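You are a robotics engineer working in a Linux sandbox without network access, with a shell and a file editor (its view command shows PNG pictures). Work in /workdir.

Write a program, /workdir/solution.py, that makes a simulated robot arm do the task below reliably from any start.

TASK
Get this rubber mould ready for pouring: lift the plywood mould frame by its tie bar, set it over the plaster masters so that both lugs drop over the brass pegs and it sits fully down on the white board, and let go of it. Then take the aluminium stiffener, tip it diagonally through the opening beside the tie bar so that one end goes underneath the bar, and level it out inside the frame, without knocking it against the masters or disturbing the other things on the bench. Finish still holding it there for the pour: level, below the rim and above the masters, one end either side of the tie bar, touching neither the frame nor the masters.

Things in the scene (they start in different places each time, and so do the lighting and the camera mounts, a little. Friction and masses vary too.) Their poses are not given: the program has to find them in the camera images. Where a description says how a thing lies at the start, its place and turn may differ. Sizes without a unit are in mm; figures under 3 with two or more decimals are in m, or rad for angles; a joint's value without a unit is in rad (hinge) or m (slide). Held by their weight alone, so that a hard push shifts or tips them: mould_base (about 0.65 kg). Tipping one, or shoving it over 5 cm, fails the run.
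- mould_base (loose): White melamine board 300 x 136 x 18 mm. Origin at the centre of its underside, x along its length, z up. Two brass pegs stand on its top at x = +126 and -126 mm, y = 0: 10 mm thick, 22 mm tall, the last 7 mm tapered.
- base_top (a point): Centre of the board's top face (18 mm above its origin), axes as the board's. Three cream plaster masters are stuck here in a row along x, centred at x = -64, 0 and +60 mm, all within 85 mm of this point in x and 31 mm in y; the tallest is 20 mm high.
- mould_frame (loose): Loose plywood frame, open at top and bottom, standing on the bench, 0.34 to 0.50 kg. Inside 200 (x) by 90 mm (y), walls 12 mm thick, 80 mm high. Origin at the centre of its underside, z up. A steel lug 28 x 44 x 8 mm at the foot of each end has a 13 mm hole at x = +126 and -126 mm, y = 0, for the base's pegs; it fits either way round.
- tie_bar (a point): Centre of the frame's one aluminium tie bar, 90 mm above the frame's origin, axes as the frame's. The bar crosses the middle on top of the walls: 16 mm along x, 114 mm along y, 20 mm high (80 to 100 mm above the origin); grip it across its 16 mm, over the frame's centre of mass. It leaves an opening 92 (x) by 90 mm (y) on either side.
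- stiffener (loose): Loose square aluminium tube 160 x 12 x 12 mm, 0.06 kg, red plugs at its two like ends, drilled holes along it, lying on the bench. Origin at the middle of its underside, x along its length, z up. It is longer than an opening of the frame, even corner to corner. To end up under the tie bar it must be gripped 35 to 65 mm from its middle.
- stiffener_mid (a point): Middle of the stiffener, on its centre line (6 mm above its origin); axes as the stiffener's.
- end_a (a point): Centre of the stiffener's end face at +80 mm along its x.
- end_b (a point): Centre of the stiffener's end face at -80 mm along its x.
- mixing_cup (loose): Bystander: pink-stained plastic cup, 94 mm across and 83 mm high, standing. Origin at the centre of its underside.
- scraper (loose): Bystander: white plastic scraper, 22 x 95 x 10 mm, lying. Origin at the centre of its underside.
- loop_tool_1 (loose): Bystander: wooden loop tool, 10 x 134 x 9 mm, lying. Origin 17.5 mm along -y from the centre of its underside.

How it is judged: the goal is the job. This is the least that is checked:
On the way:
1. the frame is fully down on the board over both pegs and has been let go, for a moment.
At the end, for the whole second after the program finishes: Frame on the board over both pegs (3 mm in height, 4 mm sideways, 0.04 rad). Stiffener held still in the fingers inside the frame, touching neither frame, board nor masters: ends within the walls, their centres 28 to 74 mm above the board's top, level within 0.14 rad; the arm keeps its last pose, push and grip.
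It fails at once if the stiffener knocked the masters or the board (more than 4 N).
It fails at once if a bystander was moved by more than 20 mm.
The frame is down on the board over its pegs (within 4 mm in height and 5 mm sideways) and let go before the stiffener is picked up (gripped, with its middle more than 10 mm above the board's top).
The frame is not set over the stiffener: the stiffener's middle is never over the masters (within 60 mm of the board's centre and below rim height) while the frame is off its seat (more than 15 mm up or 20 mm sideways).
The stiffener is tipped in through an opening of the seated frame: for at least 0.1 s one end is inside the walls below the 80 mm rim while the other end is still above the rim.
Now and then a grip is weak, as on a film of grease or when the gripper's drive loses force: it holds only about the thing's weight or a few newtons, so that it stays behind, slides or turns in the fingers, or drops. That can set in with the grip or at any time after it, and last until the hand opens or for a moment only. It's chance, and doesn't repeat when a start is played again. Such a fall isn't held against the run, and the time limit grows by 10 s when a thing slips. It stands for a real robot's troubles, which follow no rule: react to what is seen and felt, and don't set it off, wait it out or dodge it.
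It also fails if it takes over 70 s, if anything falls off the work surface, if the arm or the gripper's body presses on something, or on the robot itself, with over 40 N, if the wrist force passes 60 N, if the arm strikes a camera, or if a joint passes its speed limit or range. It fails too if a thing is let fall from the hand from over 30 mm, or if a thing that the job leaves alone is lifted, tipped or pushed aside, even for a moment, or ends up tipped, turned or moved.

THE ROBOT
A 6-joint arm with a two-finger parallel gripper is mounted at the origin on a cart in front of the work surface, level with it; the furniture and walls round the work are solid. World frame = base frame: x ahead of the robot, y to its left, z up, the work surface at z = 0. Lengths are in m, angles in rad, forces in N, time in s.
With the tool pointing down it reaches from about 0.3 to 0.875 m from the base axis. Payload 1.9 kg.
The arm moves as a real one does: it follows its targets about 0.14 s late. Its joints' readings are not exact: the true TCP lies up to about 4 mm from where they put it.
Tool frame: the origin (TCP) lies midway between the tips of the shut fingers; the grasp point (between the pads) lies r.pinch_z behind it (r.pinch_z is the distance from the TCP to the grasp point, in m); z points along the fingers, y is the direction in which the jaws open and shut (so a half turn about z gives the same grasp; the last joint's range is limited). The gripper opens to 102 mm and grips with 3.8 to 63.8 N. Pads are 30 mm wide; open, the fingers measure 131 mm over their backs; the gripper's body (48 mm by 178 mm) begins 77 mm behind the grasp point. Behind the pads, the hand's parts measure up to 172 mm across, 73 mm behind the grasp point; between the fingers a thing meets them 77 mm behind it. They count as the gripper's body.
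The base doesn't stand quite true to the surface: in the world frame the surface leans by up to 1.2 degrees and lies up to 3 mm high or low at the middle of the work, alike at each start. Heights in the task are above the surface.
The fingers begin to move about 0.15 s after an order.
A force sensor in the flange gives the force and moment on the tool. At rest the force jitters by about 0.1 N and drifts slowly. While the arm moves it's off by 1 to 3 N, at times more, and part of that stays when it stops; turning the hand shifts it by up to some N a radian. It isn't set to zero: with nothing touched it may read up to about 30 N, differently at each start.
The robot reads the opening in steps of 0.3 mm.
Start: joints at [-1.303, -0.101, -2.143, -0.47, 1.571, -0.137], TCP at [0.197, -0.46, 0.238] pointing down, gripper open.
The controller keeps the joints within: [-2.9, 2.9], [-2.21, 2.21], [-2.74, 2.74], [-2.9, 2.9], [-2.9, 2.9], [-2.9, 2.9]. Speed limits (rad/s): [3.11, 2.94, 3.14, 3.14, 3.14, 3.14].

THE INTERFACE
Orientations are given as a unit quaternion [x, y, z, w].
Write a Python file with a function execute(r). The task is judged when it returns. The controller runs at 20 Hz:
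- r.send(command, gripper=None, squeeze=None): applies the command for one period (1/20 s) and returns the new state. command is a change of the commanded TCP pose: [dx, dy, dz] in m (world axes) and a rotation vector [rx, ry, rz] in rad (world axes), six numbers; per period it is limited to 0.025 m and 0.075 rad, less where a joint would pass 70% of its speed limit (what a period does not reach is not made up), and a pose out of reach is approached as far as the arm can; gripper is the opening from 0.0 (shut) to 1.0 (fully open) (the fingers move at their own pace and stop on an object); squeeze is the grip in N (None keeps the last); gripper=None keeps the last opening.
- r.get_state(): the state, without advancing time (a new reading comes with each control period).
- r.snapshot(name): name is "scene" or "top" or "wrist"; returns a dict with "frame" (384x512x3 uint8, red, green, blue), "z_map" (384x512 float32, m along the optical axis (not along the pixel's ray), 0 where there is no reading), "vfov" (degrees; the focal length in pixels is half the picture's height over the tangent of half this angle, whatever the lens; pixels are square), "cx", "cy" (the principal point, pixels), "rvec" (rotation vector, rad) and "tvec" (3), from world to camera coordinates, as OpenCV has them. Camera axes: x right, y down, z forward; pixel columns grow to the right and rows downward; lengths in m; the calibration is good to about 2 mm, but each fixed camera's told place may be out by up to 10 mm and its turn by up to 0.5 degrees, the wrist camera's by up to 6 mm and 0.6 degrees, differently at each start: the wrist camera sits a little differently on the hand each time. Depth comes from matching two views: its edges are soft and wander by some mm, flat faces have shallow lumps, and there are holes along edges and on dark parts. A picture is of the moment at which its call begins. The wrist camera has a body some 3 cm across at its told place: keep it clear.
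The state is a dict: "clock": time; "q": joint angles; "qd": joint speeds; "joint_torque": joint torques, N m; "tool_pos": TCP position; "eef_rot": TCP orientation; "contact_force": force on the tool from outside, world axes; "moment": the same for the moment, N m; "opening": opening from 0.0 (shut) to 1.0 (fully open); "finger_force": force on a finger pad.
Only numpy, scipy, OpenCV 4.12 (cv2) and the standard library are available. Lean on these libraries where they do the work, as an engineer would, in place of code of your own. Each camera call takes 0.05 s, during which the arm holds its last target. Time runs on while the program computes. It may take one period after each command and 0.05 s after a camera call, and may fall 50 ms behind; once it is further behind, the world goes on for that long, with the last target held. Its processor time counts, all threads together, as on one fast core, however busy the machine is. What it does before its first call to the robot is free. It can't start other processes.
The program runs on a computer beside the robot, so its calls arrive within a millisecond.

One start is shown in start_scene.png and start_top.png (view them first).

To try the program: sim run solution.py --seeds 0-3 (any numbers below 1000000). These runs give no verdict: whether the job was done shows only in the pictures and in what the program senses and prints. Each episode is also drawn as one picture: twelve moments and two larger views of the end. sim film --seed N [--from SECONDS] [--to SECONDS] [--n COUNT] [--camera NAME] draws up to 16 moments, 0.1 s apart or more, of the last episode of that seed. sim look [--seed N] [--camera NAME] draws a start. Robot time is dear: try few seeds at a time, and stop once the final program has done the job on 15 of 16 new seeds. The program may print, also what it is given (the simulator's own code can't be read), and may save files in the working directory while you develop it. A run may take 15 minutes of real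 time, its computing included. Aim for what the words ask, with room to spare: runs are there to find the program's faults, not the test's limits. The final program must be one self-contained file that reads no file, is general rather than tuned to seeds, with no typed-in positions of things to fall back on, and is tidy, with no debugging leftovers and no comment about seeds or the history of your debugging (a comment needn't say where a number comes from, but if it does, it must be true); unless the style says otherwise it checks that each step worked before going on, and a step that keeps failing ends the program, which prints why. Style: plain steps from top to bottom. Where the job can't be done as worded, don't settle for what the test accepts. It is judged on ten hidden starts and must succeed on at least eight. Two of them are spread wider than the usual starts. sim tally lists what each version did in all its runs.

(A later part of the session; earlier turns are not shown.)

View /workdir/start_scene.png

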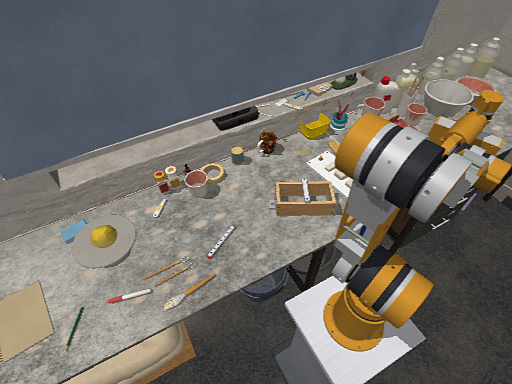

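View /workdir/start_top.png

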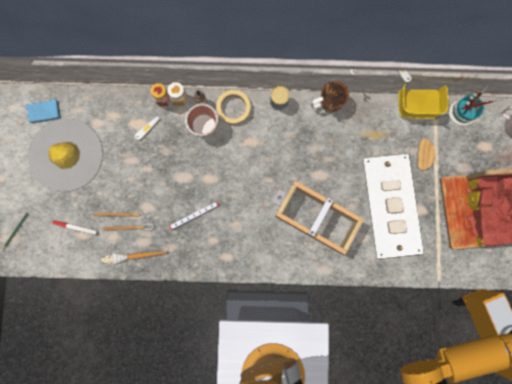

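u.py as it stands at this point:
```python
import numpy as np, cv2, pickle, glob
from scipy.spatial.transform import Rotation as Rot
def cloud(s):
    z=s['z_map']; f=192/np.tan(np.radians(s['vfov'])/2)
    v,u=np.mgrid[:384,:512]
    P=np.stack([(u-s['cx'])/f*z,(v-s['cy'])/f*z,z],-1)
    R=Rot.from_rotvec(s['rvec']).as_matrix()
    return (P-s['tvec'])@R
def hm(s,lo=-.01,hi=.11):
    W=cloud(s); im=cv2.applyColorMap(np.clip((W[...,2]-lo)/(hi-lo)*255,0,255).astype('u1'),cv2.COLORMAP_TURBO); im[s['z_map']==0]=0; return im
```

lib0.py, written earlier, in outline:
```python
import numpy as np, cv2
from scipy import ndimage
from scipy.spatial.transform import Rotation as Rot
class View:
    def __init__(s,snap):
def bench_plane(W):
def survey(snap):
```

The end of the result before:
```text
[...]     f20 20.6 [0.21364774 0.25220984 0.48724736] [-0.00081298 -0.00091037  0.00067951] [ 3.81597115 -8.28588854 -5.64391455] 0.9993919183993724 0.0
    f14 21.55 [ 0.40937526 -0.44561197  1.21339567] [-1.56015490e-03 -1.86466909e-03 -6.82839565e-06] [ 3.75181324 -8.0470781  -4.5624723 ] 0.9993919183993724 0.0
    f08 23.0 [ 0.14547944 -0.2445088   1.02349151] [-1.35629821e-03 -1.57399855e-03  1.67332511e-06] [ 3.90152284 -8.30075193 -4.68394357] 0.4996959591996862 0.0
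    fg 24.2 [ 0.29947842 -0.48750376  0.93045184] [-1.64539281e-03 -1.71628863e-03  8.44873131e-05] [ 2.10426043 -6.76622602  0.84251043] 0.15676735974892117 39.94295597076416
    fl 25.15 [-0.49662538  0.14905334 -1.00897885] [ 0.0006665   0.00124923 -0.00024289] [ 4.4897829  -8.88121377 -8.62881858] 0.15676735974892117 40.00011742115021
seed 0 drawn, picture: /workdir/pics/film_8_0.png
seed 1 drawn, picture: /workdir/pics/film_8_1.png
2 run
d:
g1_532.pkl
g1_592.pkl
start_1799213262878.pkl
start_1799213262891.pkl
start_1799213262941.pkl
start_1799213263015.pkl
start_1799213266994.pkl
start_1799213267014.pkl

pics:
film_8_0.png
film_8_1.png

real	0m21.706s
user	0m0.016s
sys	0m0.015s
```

```bash
cd /workdir; python3 -c "
from u import *
for n,f in zip('ab',('d/g1_592.pkl','d/g1_532.pkl')):
  S=pickle.load(open(f,'rb'))[0]
  K=['b26','b17','b10','b17r','s15','s08','f20','f14','fl']
  I=[S[k][0]['frame'][...,::-1] for k in K]
  cv2.imwrite(n+'.png',np.vstack([np.hstack(I[i:i+3]) for i in (0,3,6)]))
  I=[hm(S[k][0],-.01,.05 if k[0]!='f' else .17) for k in K]
  cv2.imwrite(n+'d.png',np.vstack([np.hstack(I[i:i+3]) for i in (0,3,6)]))
"
```

View /workdir/a.png

View /workdir/ad.png

View /workdir/b.png

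View /workdir/pics/film_8_0.png

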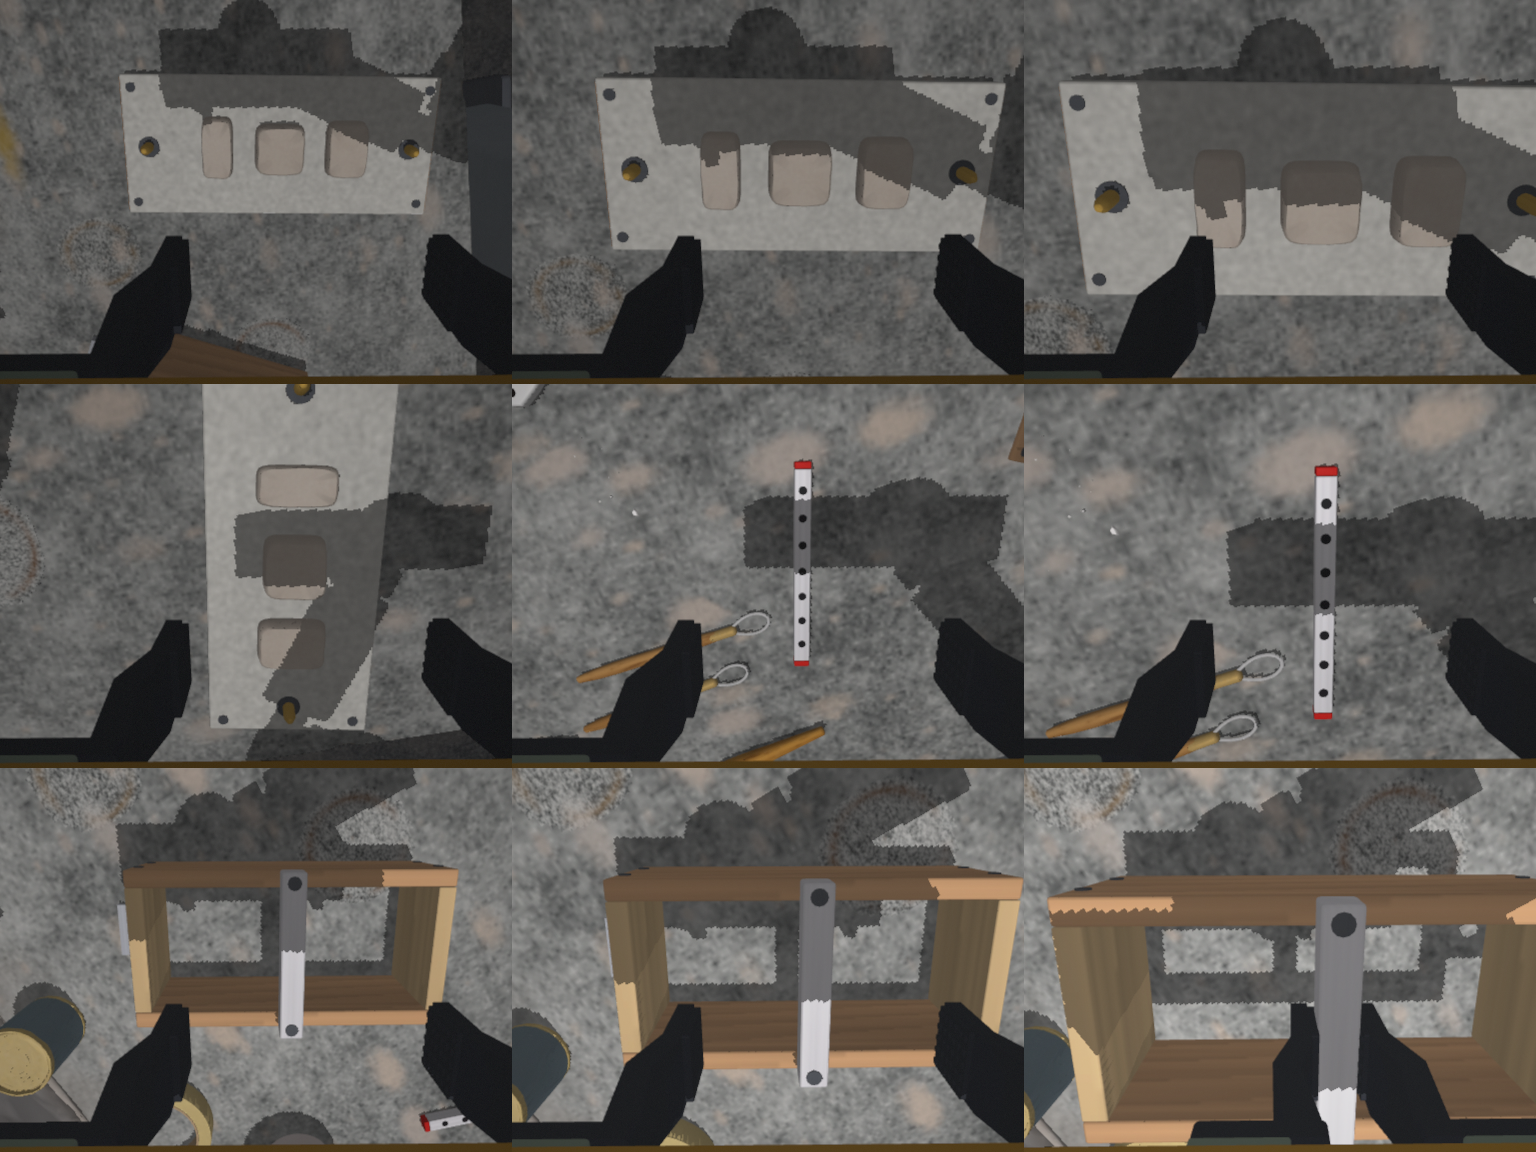

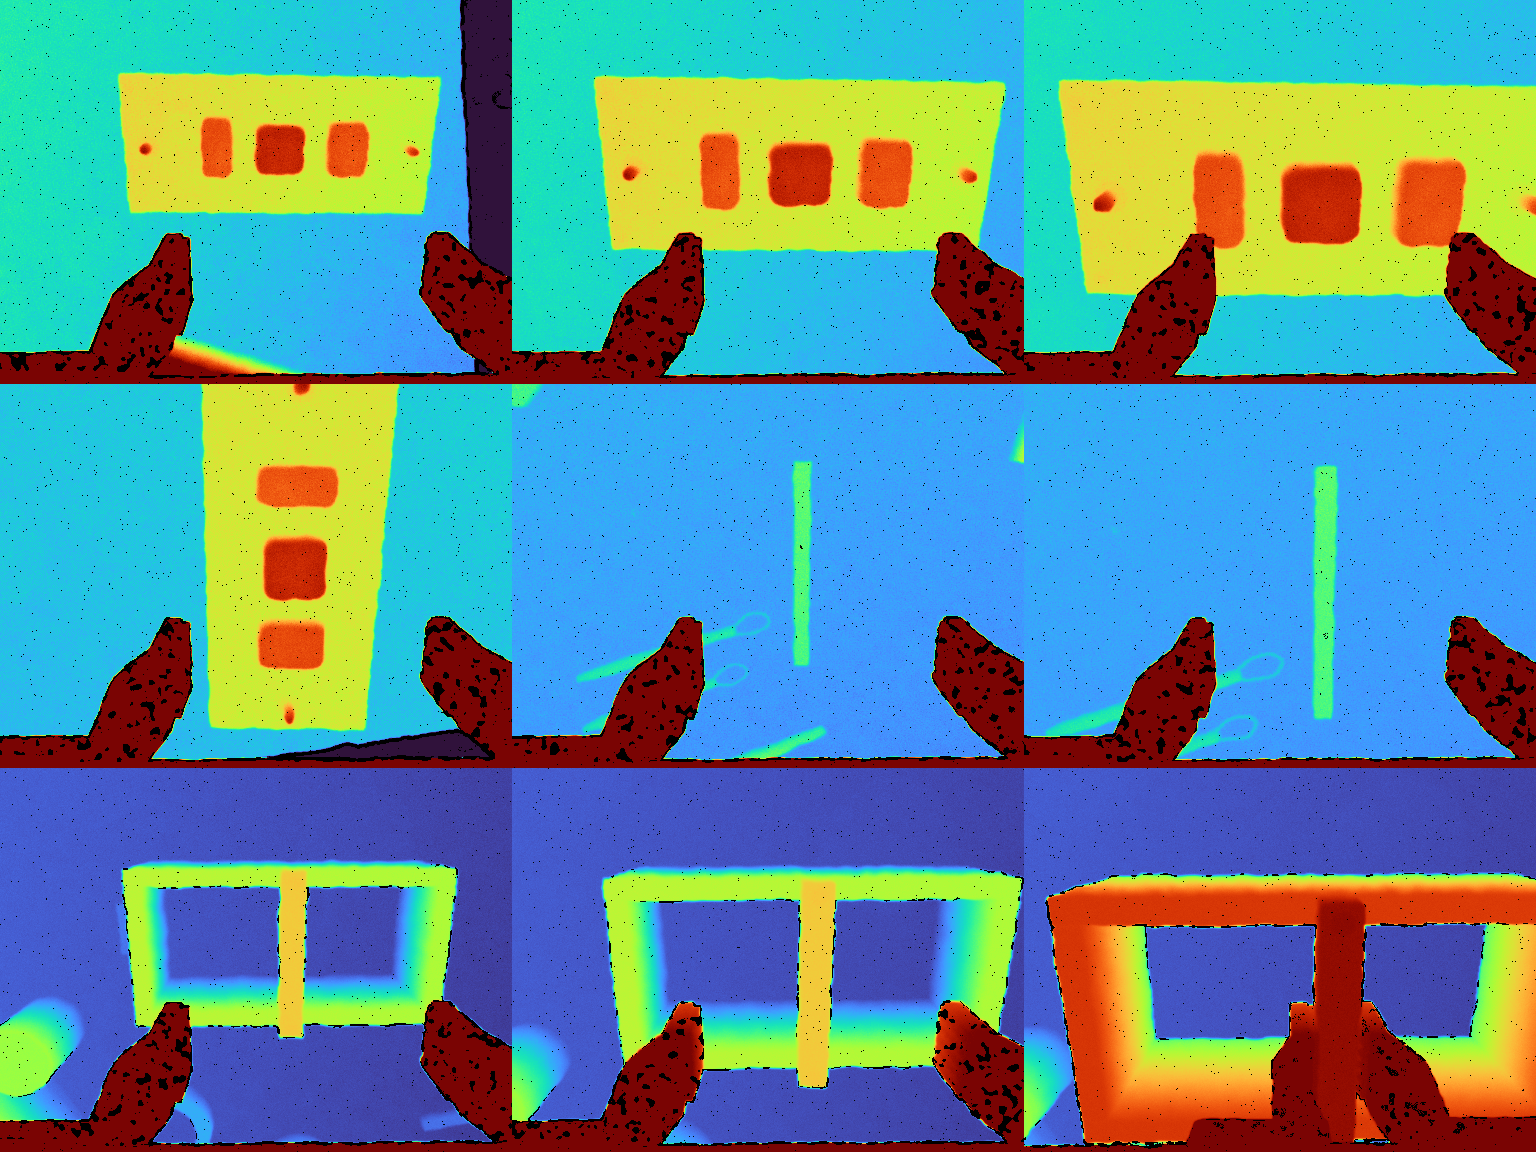

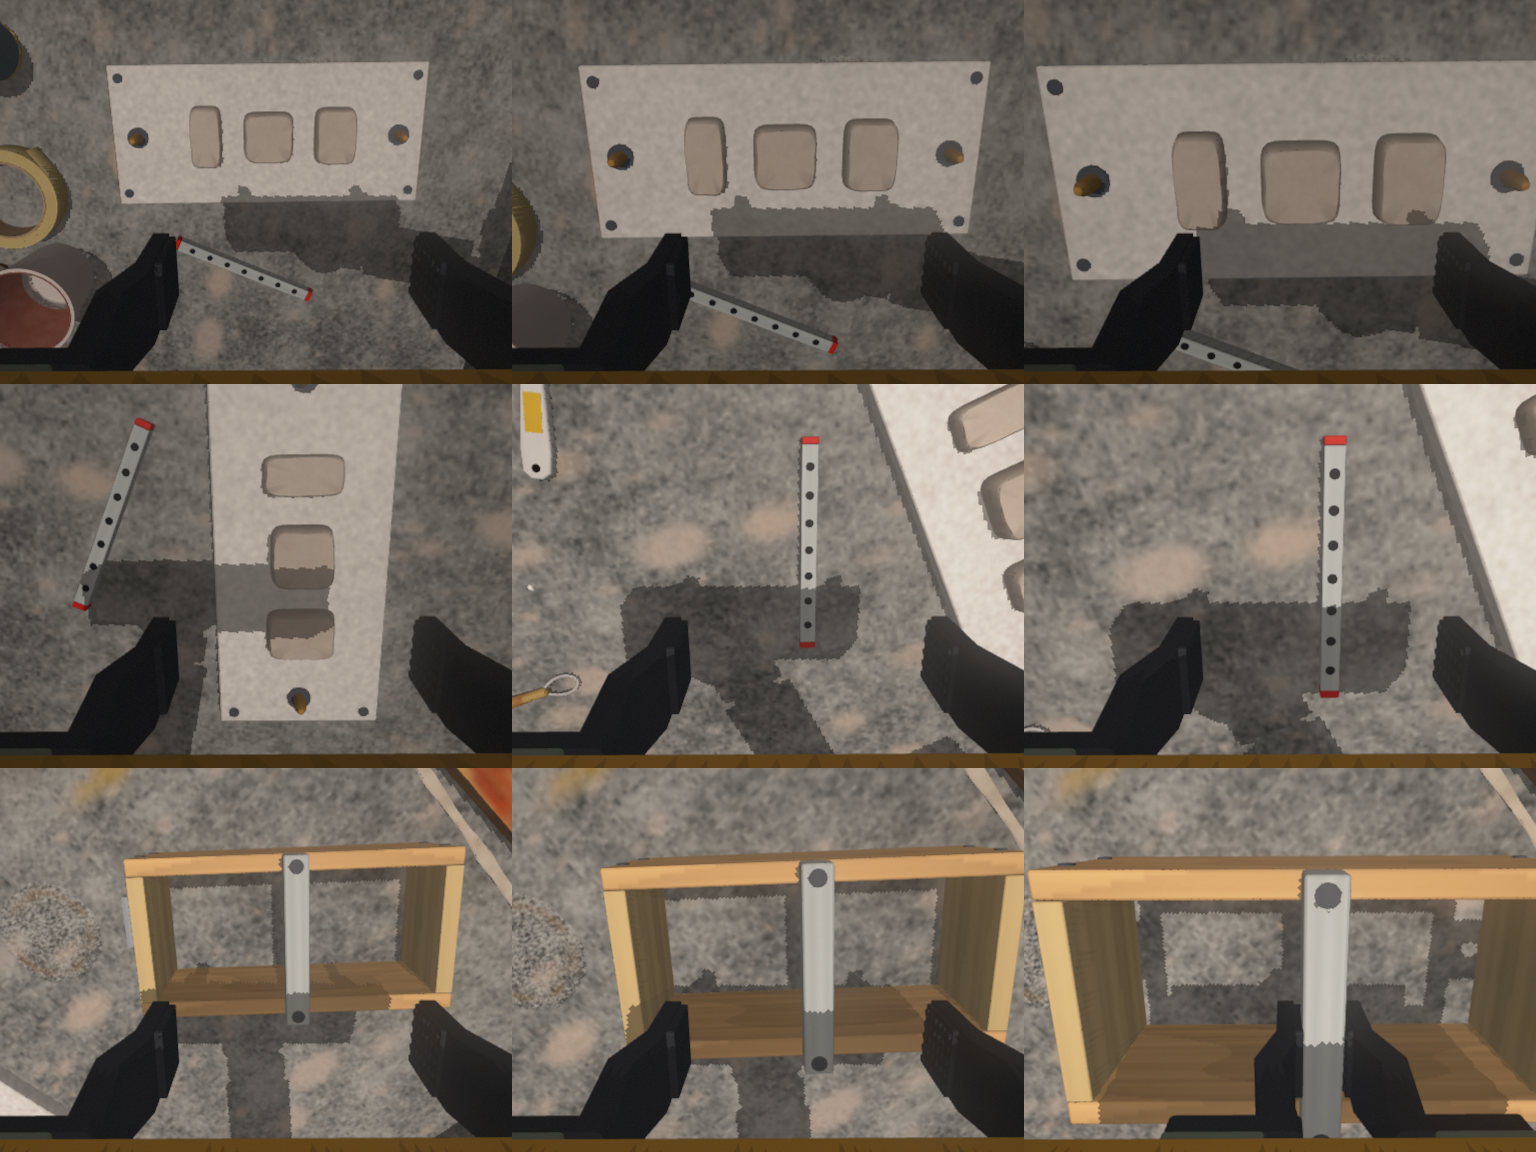

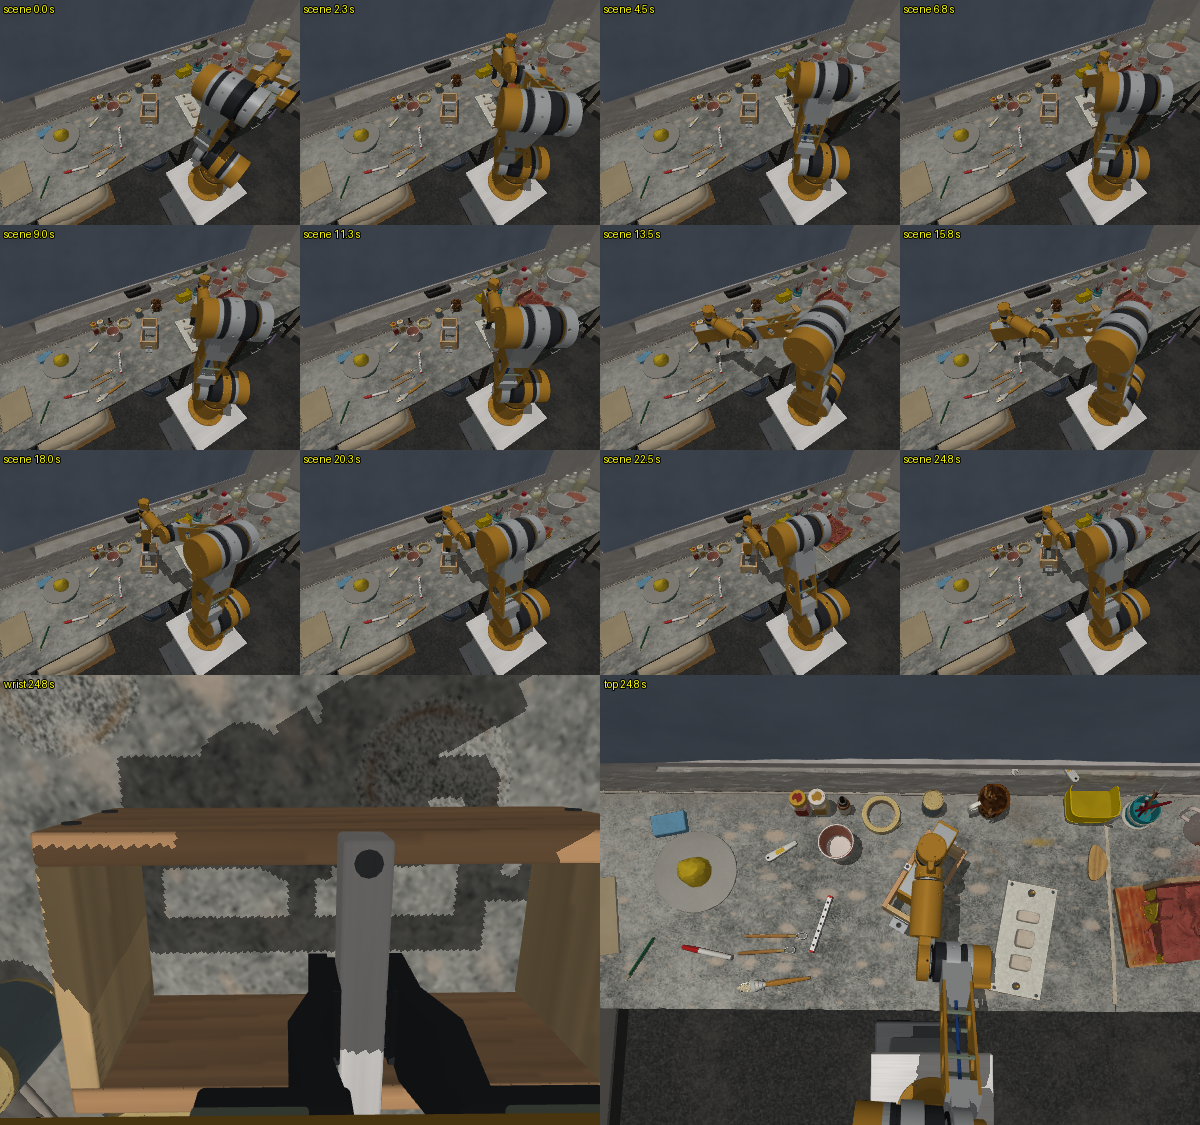

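```bash
cd /workdir; cat > t2.py <<'E'
from lib0 import *
import pickle,time,glob
from scipy.optimize import least_squares
np.set_printoptions(precision=2,suppress=True,linewidth=200)
def T(p,R): M=np.eye(4); M[:3,:3]=R.as_matrix(); M[:3,3]=p; return M
def loc(M,P): return (P-M[:3,3])@M[:3,:3]
def delta(x): return T(x[:3],Rot.from_rotvec(x[3:]))
def plane(P,tols):
    A=np.c_[P[:,:2],np.ones(len(P))]; c=np.array([0,0,np.median(P[:,2])])
    for t in tols:
        k=abs(A@c-P[:,2])<t; c=np.linalg.lstsq(A[k],P[k,2],rcond=None)[0]
    return c,(A@c-P[:,2])[k].std()
def fit_board(v,M,free=False):
    eye=-v.t@v.R
    for it in range(2):
        L=loc(M,v.W); k=(v.z>0)&(abs(L[...,0])<.14)&(abs(L[...,1])<.06)&(abs(L[...,2])<.03)
        c,sd=plane(L[k][::5],(.01,.004,.002,.002))
        M=M@T([0,0,c[2]],Rot.from_rotvec([c[1],-c[0],0]))
        L=loc(M,v.W); e=loc(M,eye)
        z=np.where(v.z>0,L[...,2],np.nan)+.009; E=[]
        for a,b in ((np.s_[:-1],np.s_[1:]),(np.s_[:,:-1],np.s_[:,1:])):
            k=(z[a]*z[b]<0)&(abs(z[a])<.012)&(abs(z[b])<.012); w=(z[a][k]/(z[a][k]-z[b][k]))[:,None]; E.append(L[a][k]*(1-w)+L[b][k]*w)
        E=np.vstack(E); d=abs(E[:,:2])-[.15,.068]; ax=d.argmax(1); k=abs(d.max(1))<(.02 if it==0 else .005); E=E[k]; ax=ax[k]; i=np.arange(len(E))
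        sg=np.sign(E[i,ax]); hid=sg*(e[ax]-E[i,ax])<0
        E[hid]=e+(E[hid]-e)*(e[2]/(e[2]-E[hid,2:3]))
        def res(x):
            Q=loc(delta(np.r_[x[:2],0,0,0,x[2]]),E); return sg*Q[i,ax]-(np.array([.15,.068])+x[3:])[ax]
        o=least_squares(res,np.zeros(5),loss='cauchy',f_scale=.001); x=o.x
        M=M@delta(np.r_[x[:2],0,0,0,x[2]])
    L=loc(M,v.W); k=(v.z>0)&(L[...,2]>.012)&(L[...,2]<.03)&(abs(L[...,1])<.02)
    pegs=[L[k&(abs(L[...,0]-s*.126)<.02)].mean(0)*1e3 for s in (1,-1) if (k&(abs(L[...,0]-s*.126)<.02)).any()]
    k=(v.z>0)&(abs(L[...,0])<.18)&(abs(L[...,1])<.1)&(L[...,2]<-.012)&(L[...,2]>-.03)
    return M,x[3:]*1e3,o.fun.std()*1e3,sd*1e3,pegs,np.median(L[k][:,2])*1e3
BOX=np.array([[0,.051,.04,.112,.006,.04],[0,-.051,.04,.112,.006,.04],[.106,0,.04,.006,.057,.04],[-.106,0,.04,.006,.057,.04],[0,0,.09,.008,.057,.01]])
def sdf(L,B):
    q=abs(L[:,None]-B[:,:3])-B[:,3:]; return (np.linalg.norm(np.maximum(q,0),axis=-1)+np.minimum(q.max(-1),0)).min(1)
def fit_frame(v,M,free=False):
    g=cv2.morphologyEx(v.z,cv2.MORPH_GRADIENT,np.ones((3,3),'u1')); P=v.W[::3,::3][((v.z>0)&(g<.012))[::3,::3]]
    for tol in (.015,.005,.003):
        L=loc(M,P); L=L[(L[:,2]>.012)&(abs(sdf(L,BOX))<tol)]
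        o=least_squares(lambda x:sdf(loc(delta(x[:6]),L*(1+(x[6] if free else 0))),BOX),np.zeros(7),loss='cauchy',f_scale=tol/4); M=M@delta(o.x[:6])
    return M,o.fun.std()*1e3,len(L),o.x[6]*100
def show(M): return np.r_[M[:3,3]*1e3,Rot.from_matrix(M[:3,:3]).as_euler('xyz',degrees=True)]
if __name__=='__main__':
  for f in sorted(glob.glob('d/g1*')):
    S,log,fr,bo,C=pickle.load(open(f,'rb'))
    for k in ('b26','b17','b10','b17r','b17rr'):
        o=fit_board(View(S[k][0]),T([*bo[1],.018],Rot.from_euler('z',bo[2]))); print(k,show(o[0]),*o[1:])
    for free in (0,1):
      for k in ('f20','f14','f08','fg','fl'):
        t=time.process_time();s=S[k][1]; H=T(s['tool_pos'],Rot.from_quat(s['eef_rot']))
        o=fit_frame(View(S[k][0]),T([*fr[1],.06*(k=='fl')],Rot.from_euler('z',fr[2])),free); print(k,show(o[0]),np.array(o[1:]),show(np.linalg.inv(H)@o[0]@T([0,0,.09],Rot.identity())),round(time.process_time()-t,2))
E
python3 t2.py
```

```text
b26 [548.55  31.94  22.59  -0.41  -0.4   10.58] [-0.74 -0.46] 0.534896941615413 0.7919942576609431 [array([125.04,  -0.29,  17.05]), array([-124.94,   -0.05,   17.04])] -18.18260234467656
b17 [548.1   31.81  22.55  -0.41  -0.41  10.55] [-0.84 -0.53] 0.4879979127091472 0.7297041217038761 [array([124.42,  -0.01,  17.27]), array([-123.97,   -0.68,   17.24])] -18.190953805283293
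b10 [547.78  31.67  22.52  -0.37  -0.39  10.6 ] [-1.22 -0.58] 0.4016867105093593 0.6779195632146467 [array([124.08,  -0.52,  17.09]), array([-124.42,   -0.33,   17.26])] -18.16928103247808
b17r [452.82  18.31  22.33  -0.49  -0.12  10.62] [20.91 -0.61] 0.8822766797193425 0.7035845934356055 [array([124.25,   0.22,  16.49])] -18.178132237907096
b17rr [540.37  31.1   22.64  -0.81  -0.23  10.69] [-1.03 -0.8 ] 0.5442367547709805 0.7289768533245112 [array([124.32,  -0.03,  17.26]), array([-124.38,    0.48,   17.02])] -18.169698523388398
f20 [ 539.96 -330.43    6.96   -0.48    0.2    52.11] [   0.62 3027.      0.  ] [ 14.47   5.99 103.55 179.59  -0.19 -92.07] 0.9
f14 [ 539.84 -330.4     6.97   -0.54    0.18   52.21] [   0.58 4624.      0.  ] [ 13.69   5.67  44.28 179.6   -0.17 -92.21] 1.06
f08 [ 539.64 -330.51    6.93   -0.53    0.19   52.25] [   0.53 6795.      0.  ] [ 14.11   5.84 -17.88 179.59  -0.19 -92.25] 1.36
fg [ 545.99 -323.72    6.9    -0.55    0.15   50.44] [   0.57 7891.      0.  ] [ 14.3   -3.49 -17.94 179.58  -0.14 -90.43] 1.67
fl [ 545.   -322.7    66.87   -0.24   -0.01   50.18] [   0.57 7844.      0.  ] [ 14.35  -3.41 -17.9  179.68   0.02 -90.2 ] 1.53
f20 [ 539.91 -330.41    7.05   -0.48    0.2    52.11] [   0.62 3027.      0.11] [ 14.42   6.01 103.45 179.59  -0.19 -92.07] 0.86
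f14 [ 539.77 -330.38    7.1    -0.53    0.18   52.22] [   0.58 4622.      0.15] [ 13.64   5.7   44.15 179.6   -0.17 -92.22] 0.59
f08 [ 539.63 -330.45    7.08   -0.51    0.21   52.25] [   0.53 6788.      0.15] [ 14.09   5.77 -18.03 179.61  -0.21 -92.25] 0.85
fg [ 545.95 -323.67    7.07   -0.54    0.17   50.44] [   0.57 7891.      0.17] [ 14.27  -3.53 -18.1  179.6   -0.16 -90.43] 0.98
fl [ 544.97 -322.66   67.03   -0.23    0.01   50.19] [   0.57 7839.      0.16] [ 14.31  -3.45 -18.06 179.69   0.   -90.2 ] 1.09
b26 [ 449.82 -246.13   24.6    -0.4    -0.87  -10.73] [-0.59 -0.49] 0.474560017383136 0.7953310632343328 [array([125.27,  -0.49,  17.15]), array([-124.38,   -0.56,   17.05])] -18.188751625313465
b17 [ 448.84 -245.94   24.58   -0.38   -0.87  -10.79] [-0.82 -0.59] 0.4852713824632431 0.7282377265635406 [array([124.1 ,  -0.49,  17.59]), array([-124.41,   -0.77,   16.99])] -18.226214160217335
b10 [ 168.02 -192.41   20.38   -0.37   -0.85  -10.8 ] [203.91  -0.76] 0.3097524998547476 0.6664162733058209 [] -18.238229612297594
b17r [ 265.25 -212.87   23.74   -0.09   -0.24  -10.68] [88.43 -0.4 ] 0.8393305225527362 0.7165241201065894 [array([124.82,  -0.06,  15.52])] -18.26213801235444
b17rr [ 450.34 -247.29   24.66   -0.72   -0.    -10.8 ] [-0.9  -0.49] 0.4898630010457298 0.7123659904537455 [array([124.99,   0.47,  17.03]), array([-124.32,    0.34,   17.51])] -18.241726178257103
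f20 [588.46  25.53   5.07  -0.12  -1.03 -29.69] [   0.62 2920.      0.  ] [  3.55   3.4  105.25 179.96   1.04 -90.29] 0.56
f14 [587.62  25.82   5.1   -0.12  -1.08 -29.83] [   0.56 4442.      0.  ] [  4.02   5.05  46.2  179.9    1.   -90.17] 0.9
f08 [586.92  26.1    5.12  -0.1   -1.05 -29.9 ] [   0.5 7084.     0. ] [  4.01   5.35 -16.02 179.92   1.   -90.1 ] 1.5
fg [583.76  14.12   5.23  -0.31  -1.07 -29.87] [   0.77 6403.      0.  ] [ 15.75   2.39 -16.41 179.69   0.99 -90.13] 1.65
fl [588.1   24.82  65.27  -0.23  -0.67 -29.89] [   0.53 7463.      0.  ] [  3.95   2.41 -16.34 179.88   0.81 -90.11] 1.68
f20 [588.47  25.56   5.12  -0.12  -1.03 -29.69] [   0.62 2920.      0.06] [  3.53   3.41 105.2  179.96   1.04 -90.29] 0.4
f14 [587.62  25.83   5.14  -0.12  -1.08 -29.83] [   0.56 4442.      0.05] [  4.01   5.06  46.16 179.9    1.   -90.16] 0.66
f08 [586.93  26.09   5.22  -0.1   -1.04 -29.89] [   0.5  7082.      0.11] [  4.02   5.32 -16.12 179.92   0.98 -90.11] 0.94
fg [583.76  14.14   5.34  -0.31  -1.04 -29.87] [   0.77 6407.      0.1 ] [ 15.74   2.36 -16.52 179.7    0.97 -90.13] 1.15
fl [588.1   24.83  65.38  -0.22  -0.65 -29.89] [   0.53 7463.      0.11] [  3.96   2.39 -16.44 179.9    0.8  -90.12] 1.21
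```

```bash
cd /workdir; cat > t3.py <<'E'
from t2 import *
rows=[]
def plot(L):
    ims=[]
    for a,b in ((1,2),(0,2),(1,0)):
        im=np.full((400,600,3),255,'u1')
        for g in range(-100,101,10):
            cv2.line(im,(300+g*4,0),(300+g*4,400),(200,200,200) if g else (0,0,255)); o=340 if b==2 else 200; cv2.line(im,(0,o+g*4),(600,o+g*4),(200,200,200) if g else (0,0,255))
        u=(300+L[:,a]*4000).astype(int); w=(o+L[:,b]*4000).astype(int); k=(u>=0)&(u<600)&(w>=0)&(w<400); im[w[k],u[k]]=0; ims.append(im)
    return np.hstack(ims)
for f in sorted(glob.glob('d/g1*')):
    S,log,fr,bo,C=pickle.load(open(f,'rb'))
    for k in ('b26','fl'):
        s=S[k][1]; H=T(s['tool_pos'],Rot.from_quat(s['eef_rot'])); v=View(S[k][0])
        g=cv2.morphologyEx(v.z,cv2.MORPH_GRADIENT,np.ones((3,3),'u1'))
        L=loc(H,v.W[(v.z>0)&(v.z<.22)&(g<.01)&(v.rgb.max(-1)<(255 if k=='b26' else 45))]); rows.append(plot(L))
cv2.imwrite('a.png',np.vstack(rows))
F=np.array([Rot.from_quat(s['eef_rot']).inv().apply(s['contact_force']) for s,_,_ in log]); F-=F[0]
E=np.array([s['tool_pos']-c for s,c,_ in log])*1e3
im=np.full((800,1500,3),255,'u1')
for o,A,sc in ((200,F,30),(600,E,30)):
  for g in range(-6,7): cv2.line(im,(0,o+g*sc),(1500,o+g*sc),(220,220,220))
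  for i,c in enumerate(((0,0,255),(0,160,0),(255,0,0))): cv2.polylines(im,[np.c_[np.arange(len(A))*3,o-np.clip(A[:,i],-6.5,6.5)*sc].astype('i4')],False,c)
cv2.imwrite('b.png',im)
print([ (round(s['clock'],2),round(s['opening']*102,1),round(s['finger_force'],1)) for s,_,_ in log[-80:-20:2]])
E
python3 t3.py
```

View /workdir/a.png

View /workdir/b.png

```text
[(19.22, 101.9, 0.0), (19.32, 101.9, 0.0), (19.42, 101.9, 0.0), (19.52, 101.9, 0.0), (19.62, 101.9, 0.0), (19.72, 101.9, 0.0), (19.87, 101.9, 0.0), (19.97, 95.6, 0.0), (20.07, 69.6, 0.0), (20.17, 53.3, 0.0), (20.27, 51.3, 0.0), (20.37, 51.0, 0.0), (20.47, 51.0, 0.0), (20.57, 51.0, 0.0), (20.67, 51.0, 0.0), (20.77, 51.0, 0.0), (20.87, 51.0, 0.0), (20.97, 51.0, 0.0), (21.07, 51.0, 0.0), (21.17, 51.0, 0.0), (21.32, 51.0, 0.0), (21.42, 44.6, 0.0), (21.52, 18.7, 0.1), (21.62, 16.0, 40.0), (21.72, 16.0, 40.0), (21.82, 16.0, 40.0), (21.92, 16.0, 40.0), (22.02, 16.0, 40.0), (22.12, 16.0, 40.0), (22.22, 16.0, 40.0)]
```

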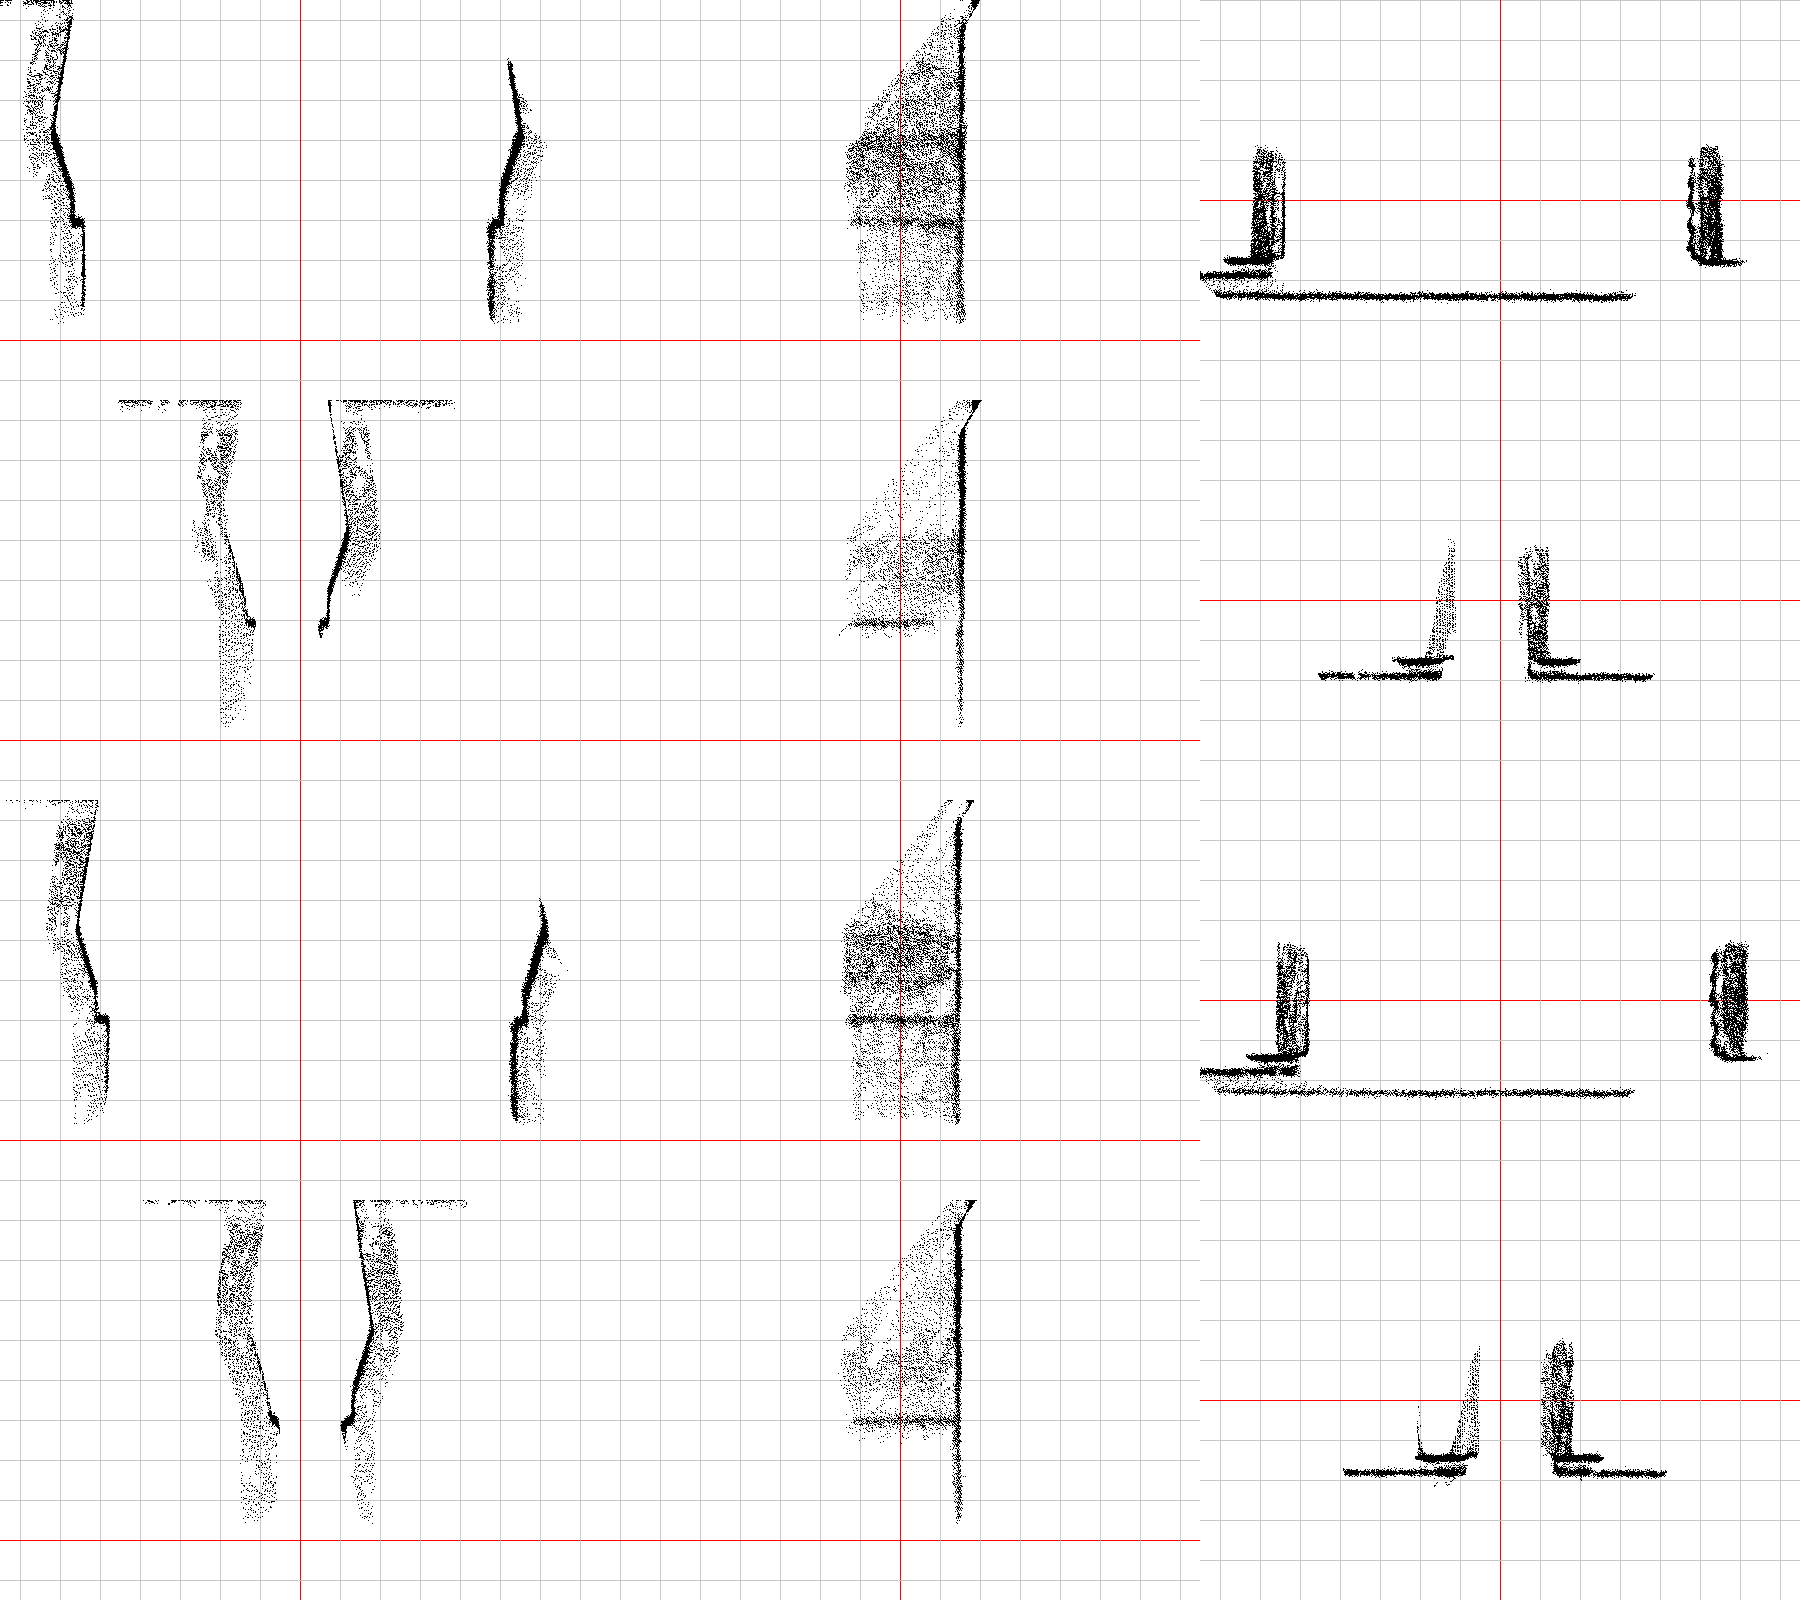

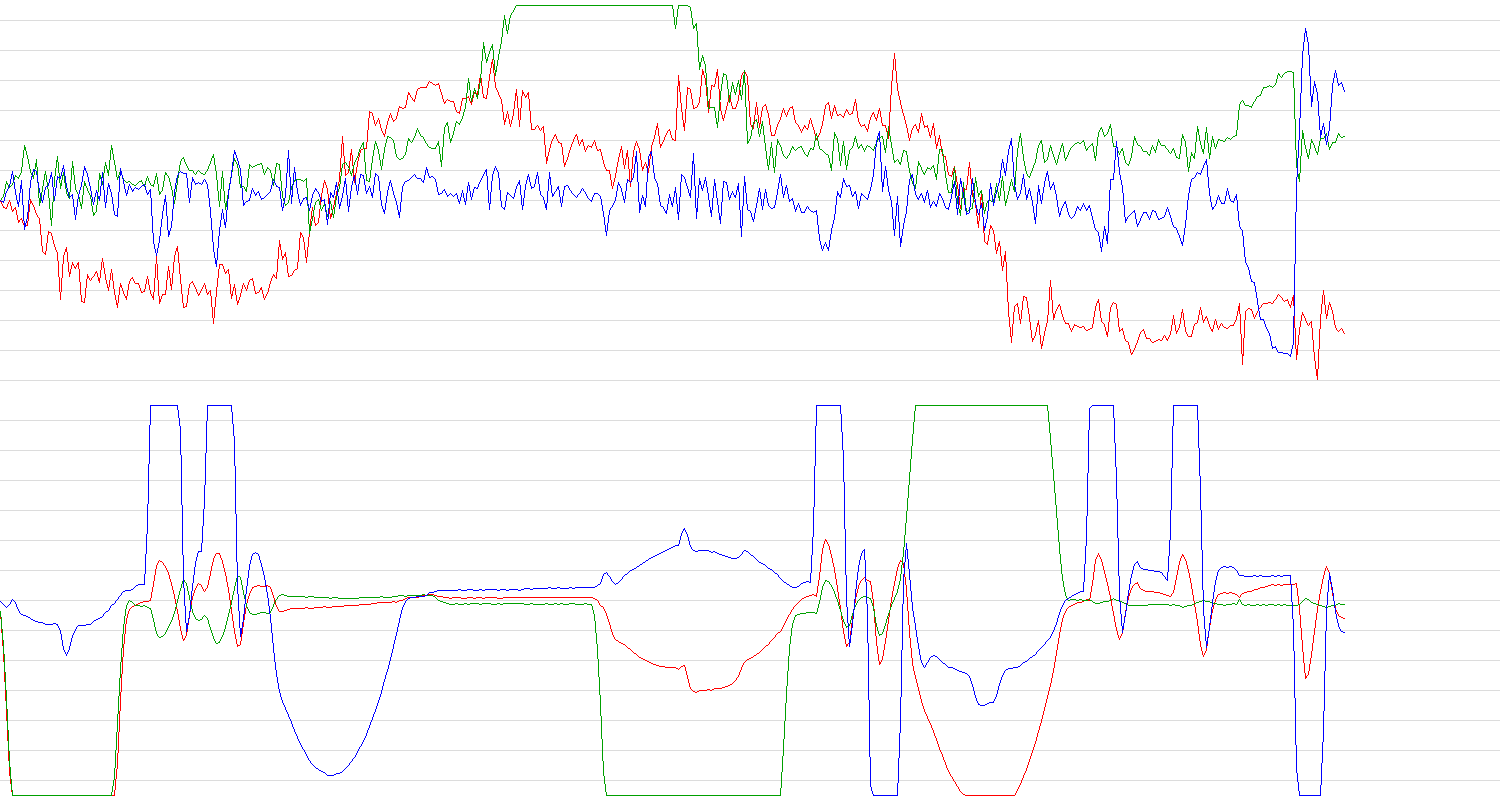

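```bash
cd /workdir; cat > t4.py <<'E'
from t2 import *
def cal(snap,s):
    H=T(s['tool_pos'],Rot.from_quat(s['eef_rot'])); v=View(snap)
    g=cv2.morphologyEx(v.z,cv2.MORPH_GRADIENT,np.ones((3,3),'u1'))
    L=loc(H,v.W[(v.z>0)&(g<.006)]); L=L[(abs(L[:,0])<.03)&(abs(L[:,1])<.08)&(L[:,2]>-.07)&(L[:,2]<.015)]
    out=[]
    for sg in (1,-1):
        F=L[L[:,1]*sg>0]; xf=np.median(F[F[:,0]>np.percentile(F[:,0],98)-.002,0]); tip=np.percentile(F[:,2],99.8)
        pad=F[(F[:,2]>tip-.02)&(F[:,2]<tip-.003)&(F[:,0]<xf-.003)]
        y=np.median(pad[:,1])
        st=F[(abs(F[:,1]-y-sg*.0015)<.0006)&(F[:,0]<xf-.003)&(abs(F[:,2]-tip+.025)<.004)]
        out+=[xf,y,tip,np.median(st[:,2])]
    B=loc(H,v.W[(v.z>0)&(g<.004)]); B=B[(abs(B[:,0]-.024)<.008)&(B[:,2]<-.07)&(abs(B[:,1])<.07)]
    return np.array(out)*1e3,(out[1]+out[5])*500,(out[1]-out[5])*1e3
for f in sorted(glob.glob('d/start*')):
    d=pickle.load(open(f,'rb')); print(*cal(d['wrist'],d['s']))
for f in sorted(glob.glob('d/g1*')):
    S=pickle.load(open(f,'rb'))[0]
    for k in ('b26','b17','s15'): print(*cal(*S[k]))
E
python3 t4.py
cat > t5.py <<'E'
import numpy as np
from scipy.optimize import minimize
def rect(c,h,n=40):
    t=np.linspace(-1,1,n); o=np.ones(n); return np.vstack([np.c_[t,o],np.c_[t,-o],np.c_[o,t],np.c_[-o,t]])*h+c
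def sd(P,c,h):
    q=abs(P-c)-h; return (np.linalg.norm(np.maximum(q,0),axis=1)+np.minimum(q.max(1),0)).min()
G=44
S=rect([0,0],[80,6],161); F=np.vstack([rect([G,35],[15,42.5]),rect([G,120],[24,42])])
def cl(x,z,th):
    th=np.radians(th); R=np.array([[np.cos(th),np.sin(th)],[-np.sin(th),np.cos(th)]])
    s=S@R+[x,z]; f=F@R+[x,z]
    return np.array([sd(s,[0,90],[8,10]),sd(s,[106,40],[6,40]),sd(s,[0,10],[85,10]),sd(s,[-106,40],[6,40]),sd(f,[0,90],[8,10]),sd(f,[106,40],[6,40])])
if __name__=='__main__':
  for x in (90,80,70,60,50,40,30,25,20,15,10,5,0):
    b=max(((cl(x,z,t)*[1,1,.8,1,1,1]).min(),z,t) for z in np.arange(45,120,1.) for t in np.arange(0,40,1.))
    print(x,b,cl(x,*b[1:]).round(1))
E
python3 t5.py
```

```text
[ 12.56  53.02  -3.93 -27.81  13.12 -49.04  -3.85 -26.98] 1.9918132645028452 102.05568102579795
[ 15.49  47.84  -5.61 -29.41  15.14 -54.07  -6.46 -29.4 ] -3.1171208887768205 101.90556358528949
[ 14.42  53.41  -5.24 -29.31  14.34 -48.03  -6.2  -30.2 ] 2.6863577555785825 101.44044473289843
[ 17.65  52.13  -5.57 -30.1   17.82 -49.8   -7.04 -30.59] 1.1631460544216168 101.93381752022007
[ 21.13  53.39  -1.76 -25.68  21.81 -48.71  -2.49 -25.3 ] 2.340619311739626 102.10693812093838
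[ 18.69  52.2    0.69 -23.1   18.27 -49.77  -0.02 -23.2 ] 1.2125247980760978 101.9670377400097
[ 15.45  47.72  -5.49 -29.34  15.12 -54.08  -6.16 -29.41] -3.1775271773295115 101.79515909178275
[ 15.43  47.72  -5.46 -29.17  15.19 -54.07  -8.86 -30.2 ] -3.17688054426446 101.78421891680782
[ 15.49  47.83  -5.4  -29.44  15.12 -54.06  -5.7  -29.5 ] -3.113804117613365 101.88482512889458
[ 14.36  53.48  -5.28 -29.48  14.37 -48.1   -6.71 -30.28] 2.6881564361504497 101.57858022784652
[ 14.31  53.54  -5.29 -29.57  14.37 -48.08  -7.27 -30.28] 2.731326877495624 101.62598439406084
[ 14.38  53.51  -5.53 -29.36  14.38 -48.12  -6.66 -30.21] 2.6966760044085833 101.62939905551005
90 (np.float64(22.83545760368033), np.float64(109.0), np.float64(39.0)) [ 23.2  22.8  34.  124.1  95.4  41.8]
80 (np.float64(21.615213961845605), np.float64(101.0), np.float64(38.0)) [ 21.8  22.9  27.  113.3  84.7  32.9]
70 (np.float64(18.450388070041903), np.float64(96.0), np.float64(37.0)) [ 18.5  24.8  23.1 102.5  76.1  27.6]
60 (np.float64(15.676820740671515), np.float64(85.0), np.float64(30.0)) [15.7 18.3 19.8 87.7 66.5 16.8]
50 (np.float64(13.867776700564844), np.float64(79.0), np.float64(27.0)) [14.  15.8 17.3 76.  56.9 14.3]
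40 (np.float64(13.0), np.float64(119.0), np.float64(0.0)) [13.  33.  93.  68.5 62.1 31.5]
30 (np.float64(13.0), np.float64(119.0), np.float64(0.0)) [13.  33.  93.  59.9 52.3 33.4]
25 (np.float64(13.0), np.float64(119.0), np.float64(0.0)) [13.  33.  93.  55.8 47.4 35.3]
20 (np.float64(13.0), np.float64(119.0), np.float64(0.0)) [13.  33.  93.  51.9 42.6 37.9]
15 (np.float64(13.0), np.float64(119.0), np.float64(0.0)) [13.  33.4 93.  48.1 37.8 40.8]
10 (np.float64(13.0), np.float64(119.0), np.float64(0.0)) [13.  34.5 93.  44.6 33.1 44.2]
5 (np.float64(15.046325962147591), np.float64(58.0), np.float64(9.0)) [15.3 15.  19.6 25.  19.5 35.6]
0 (np.float64(20.0), np.float64(54.0), np.float64(0.0)) [20. 20. 28. 20. 21. 41.]
```

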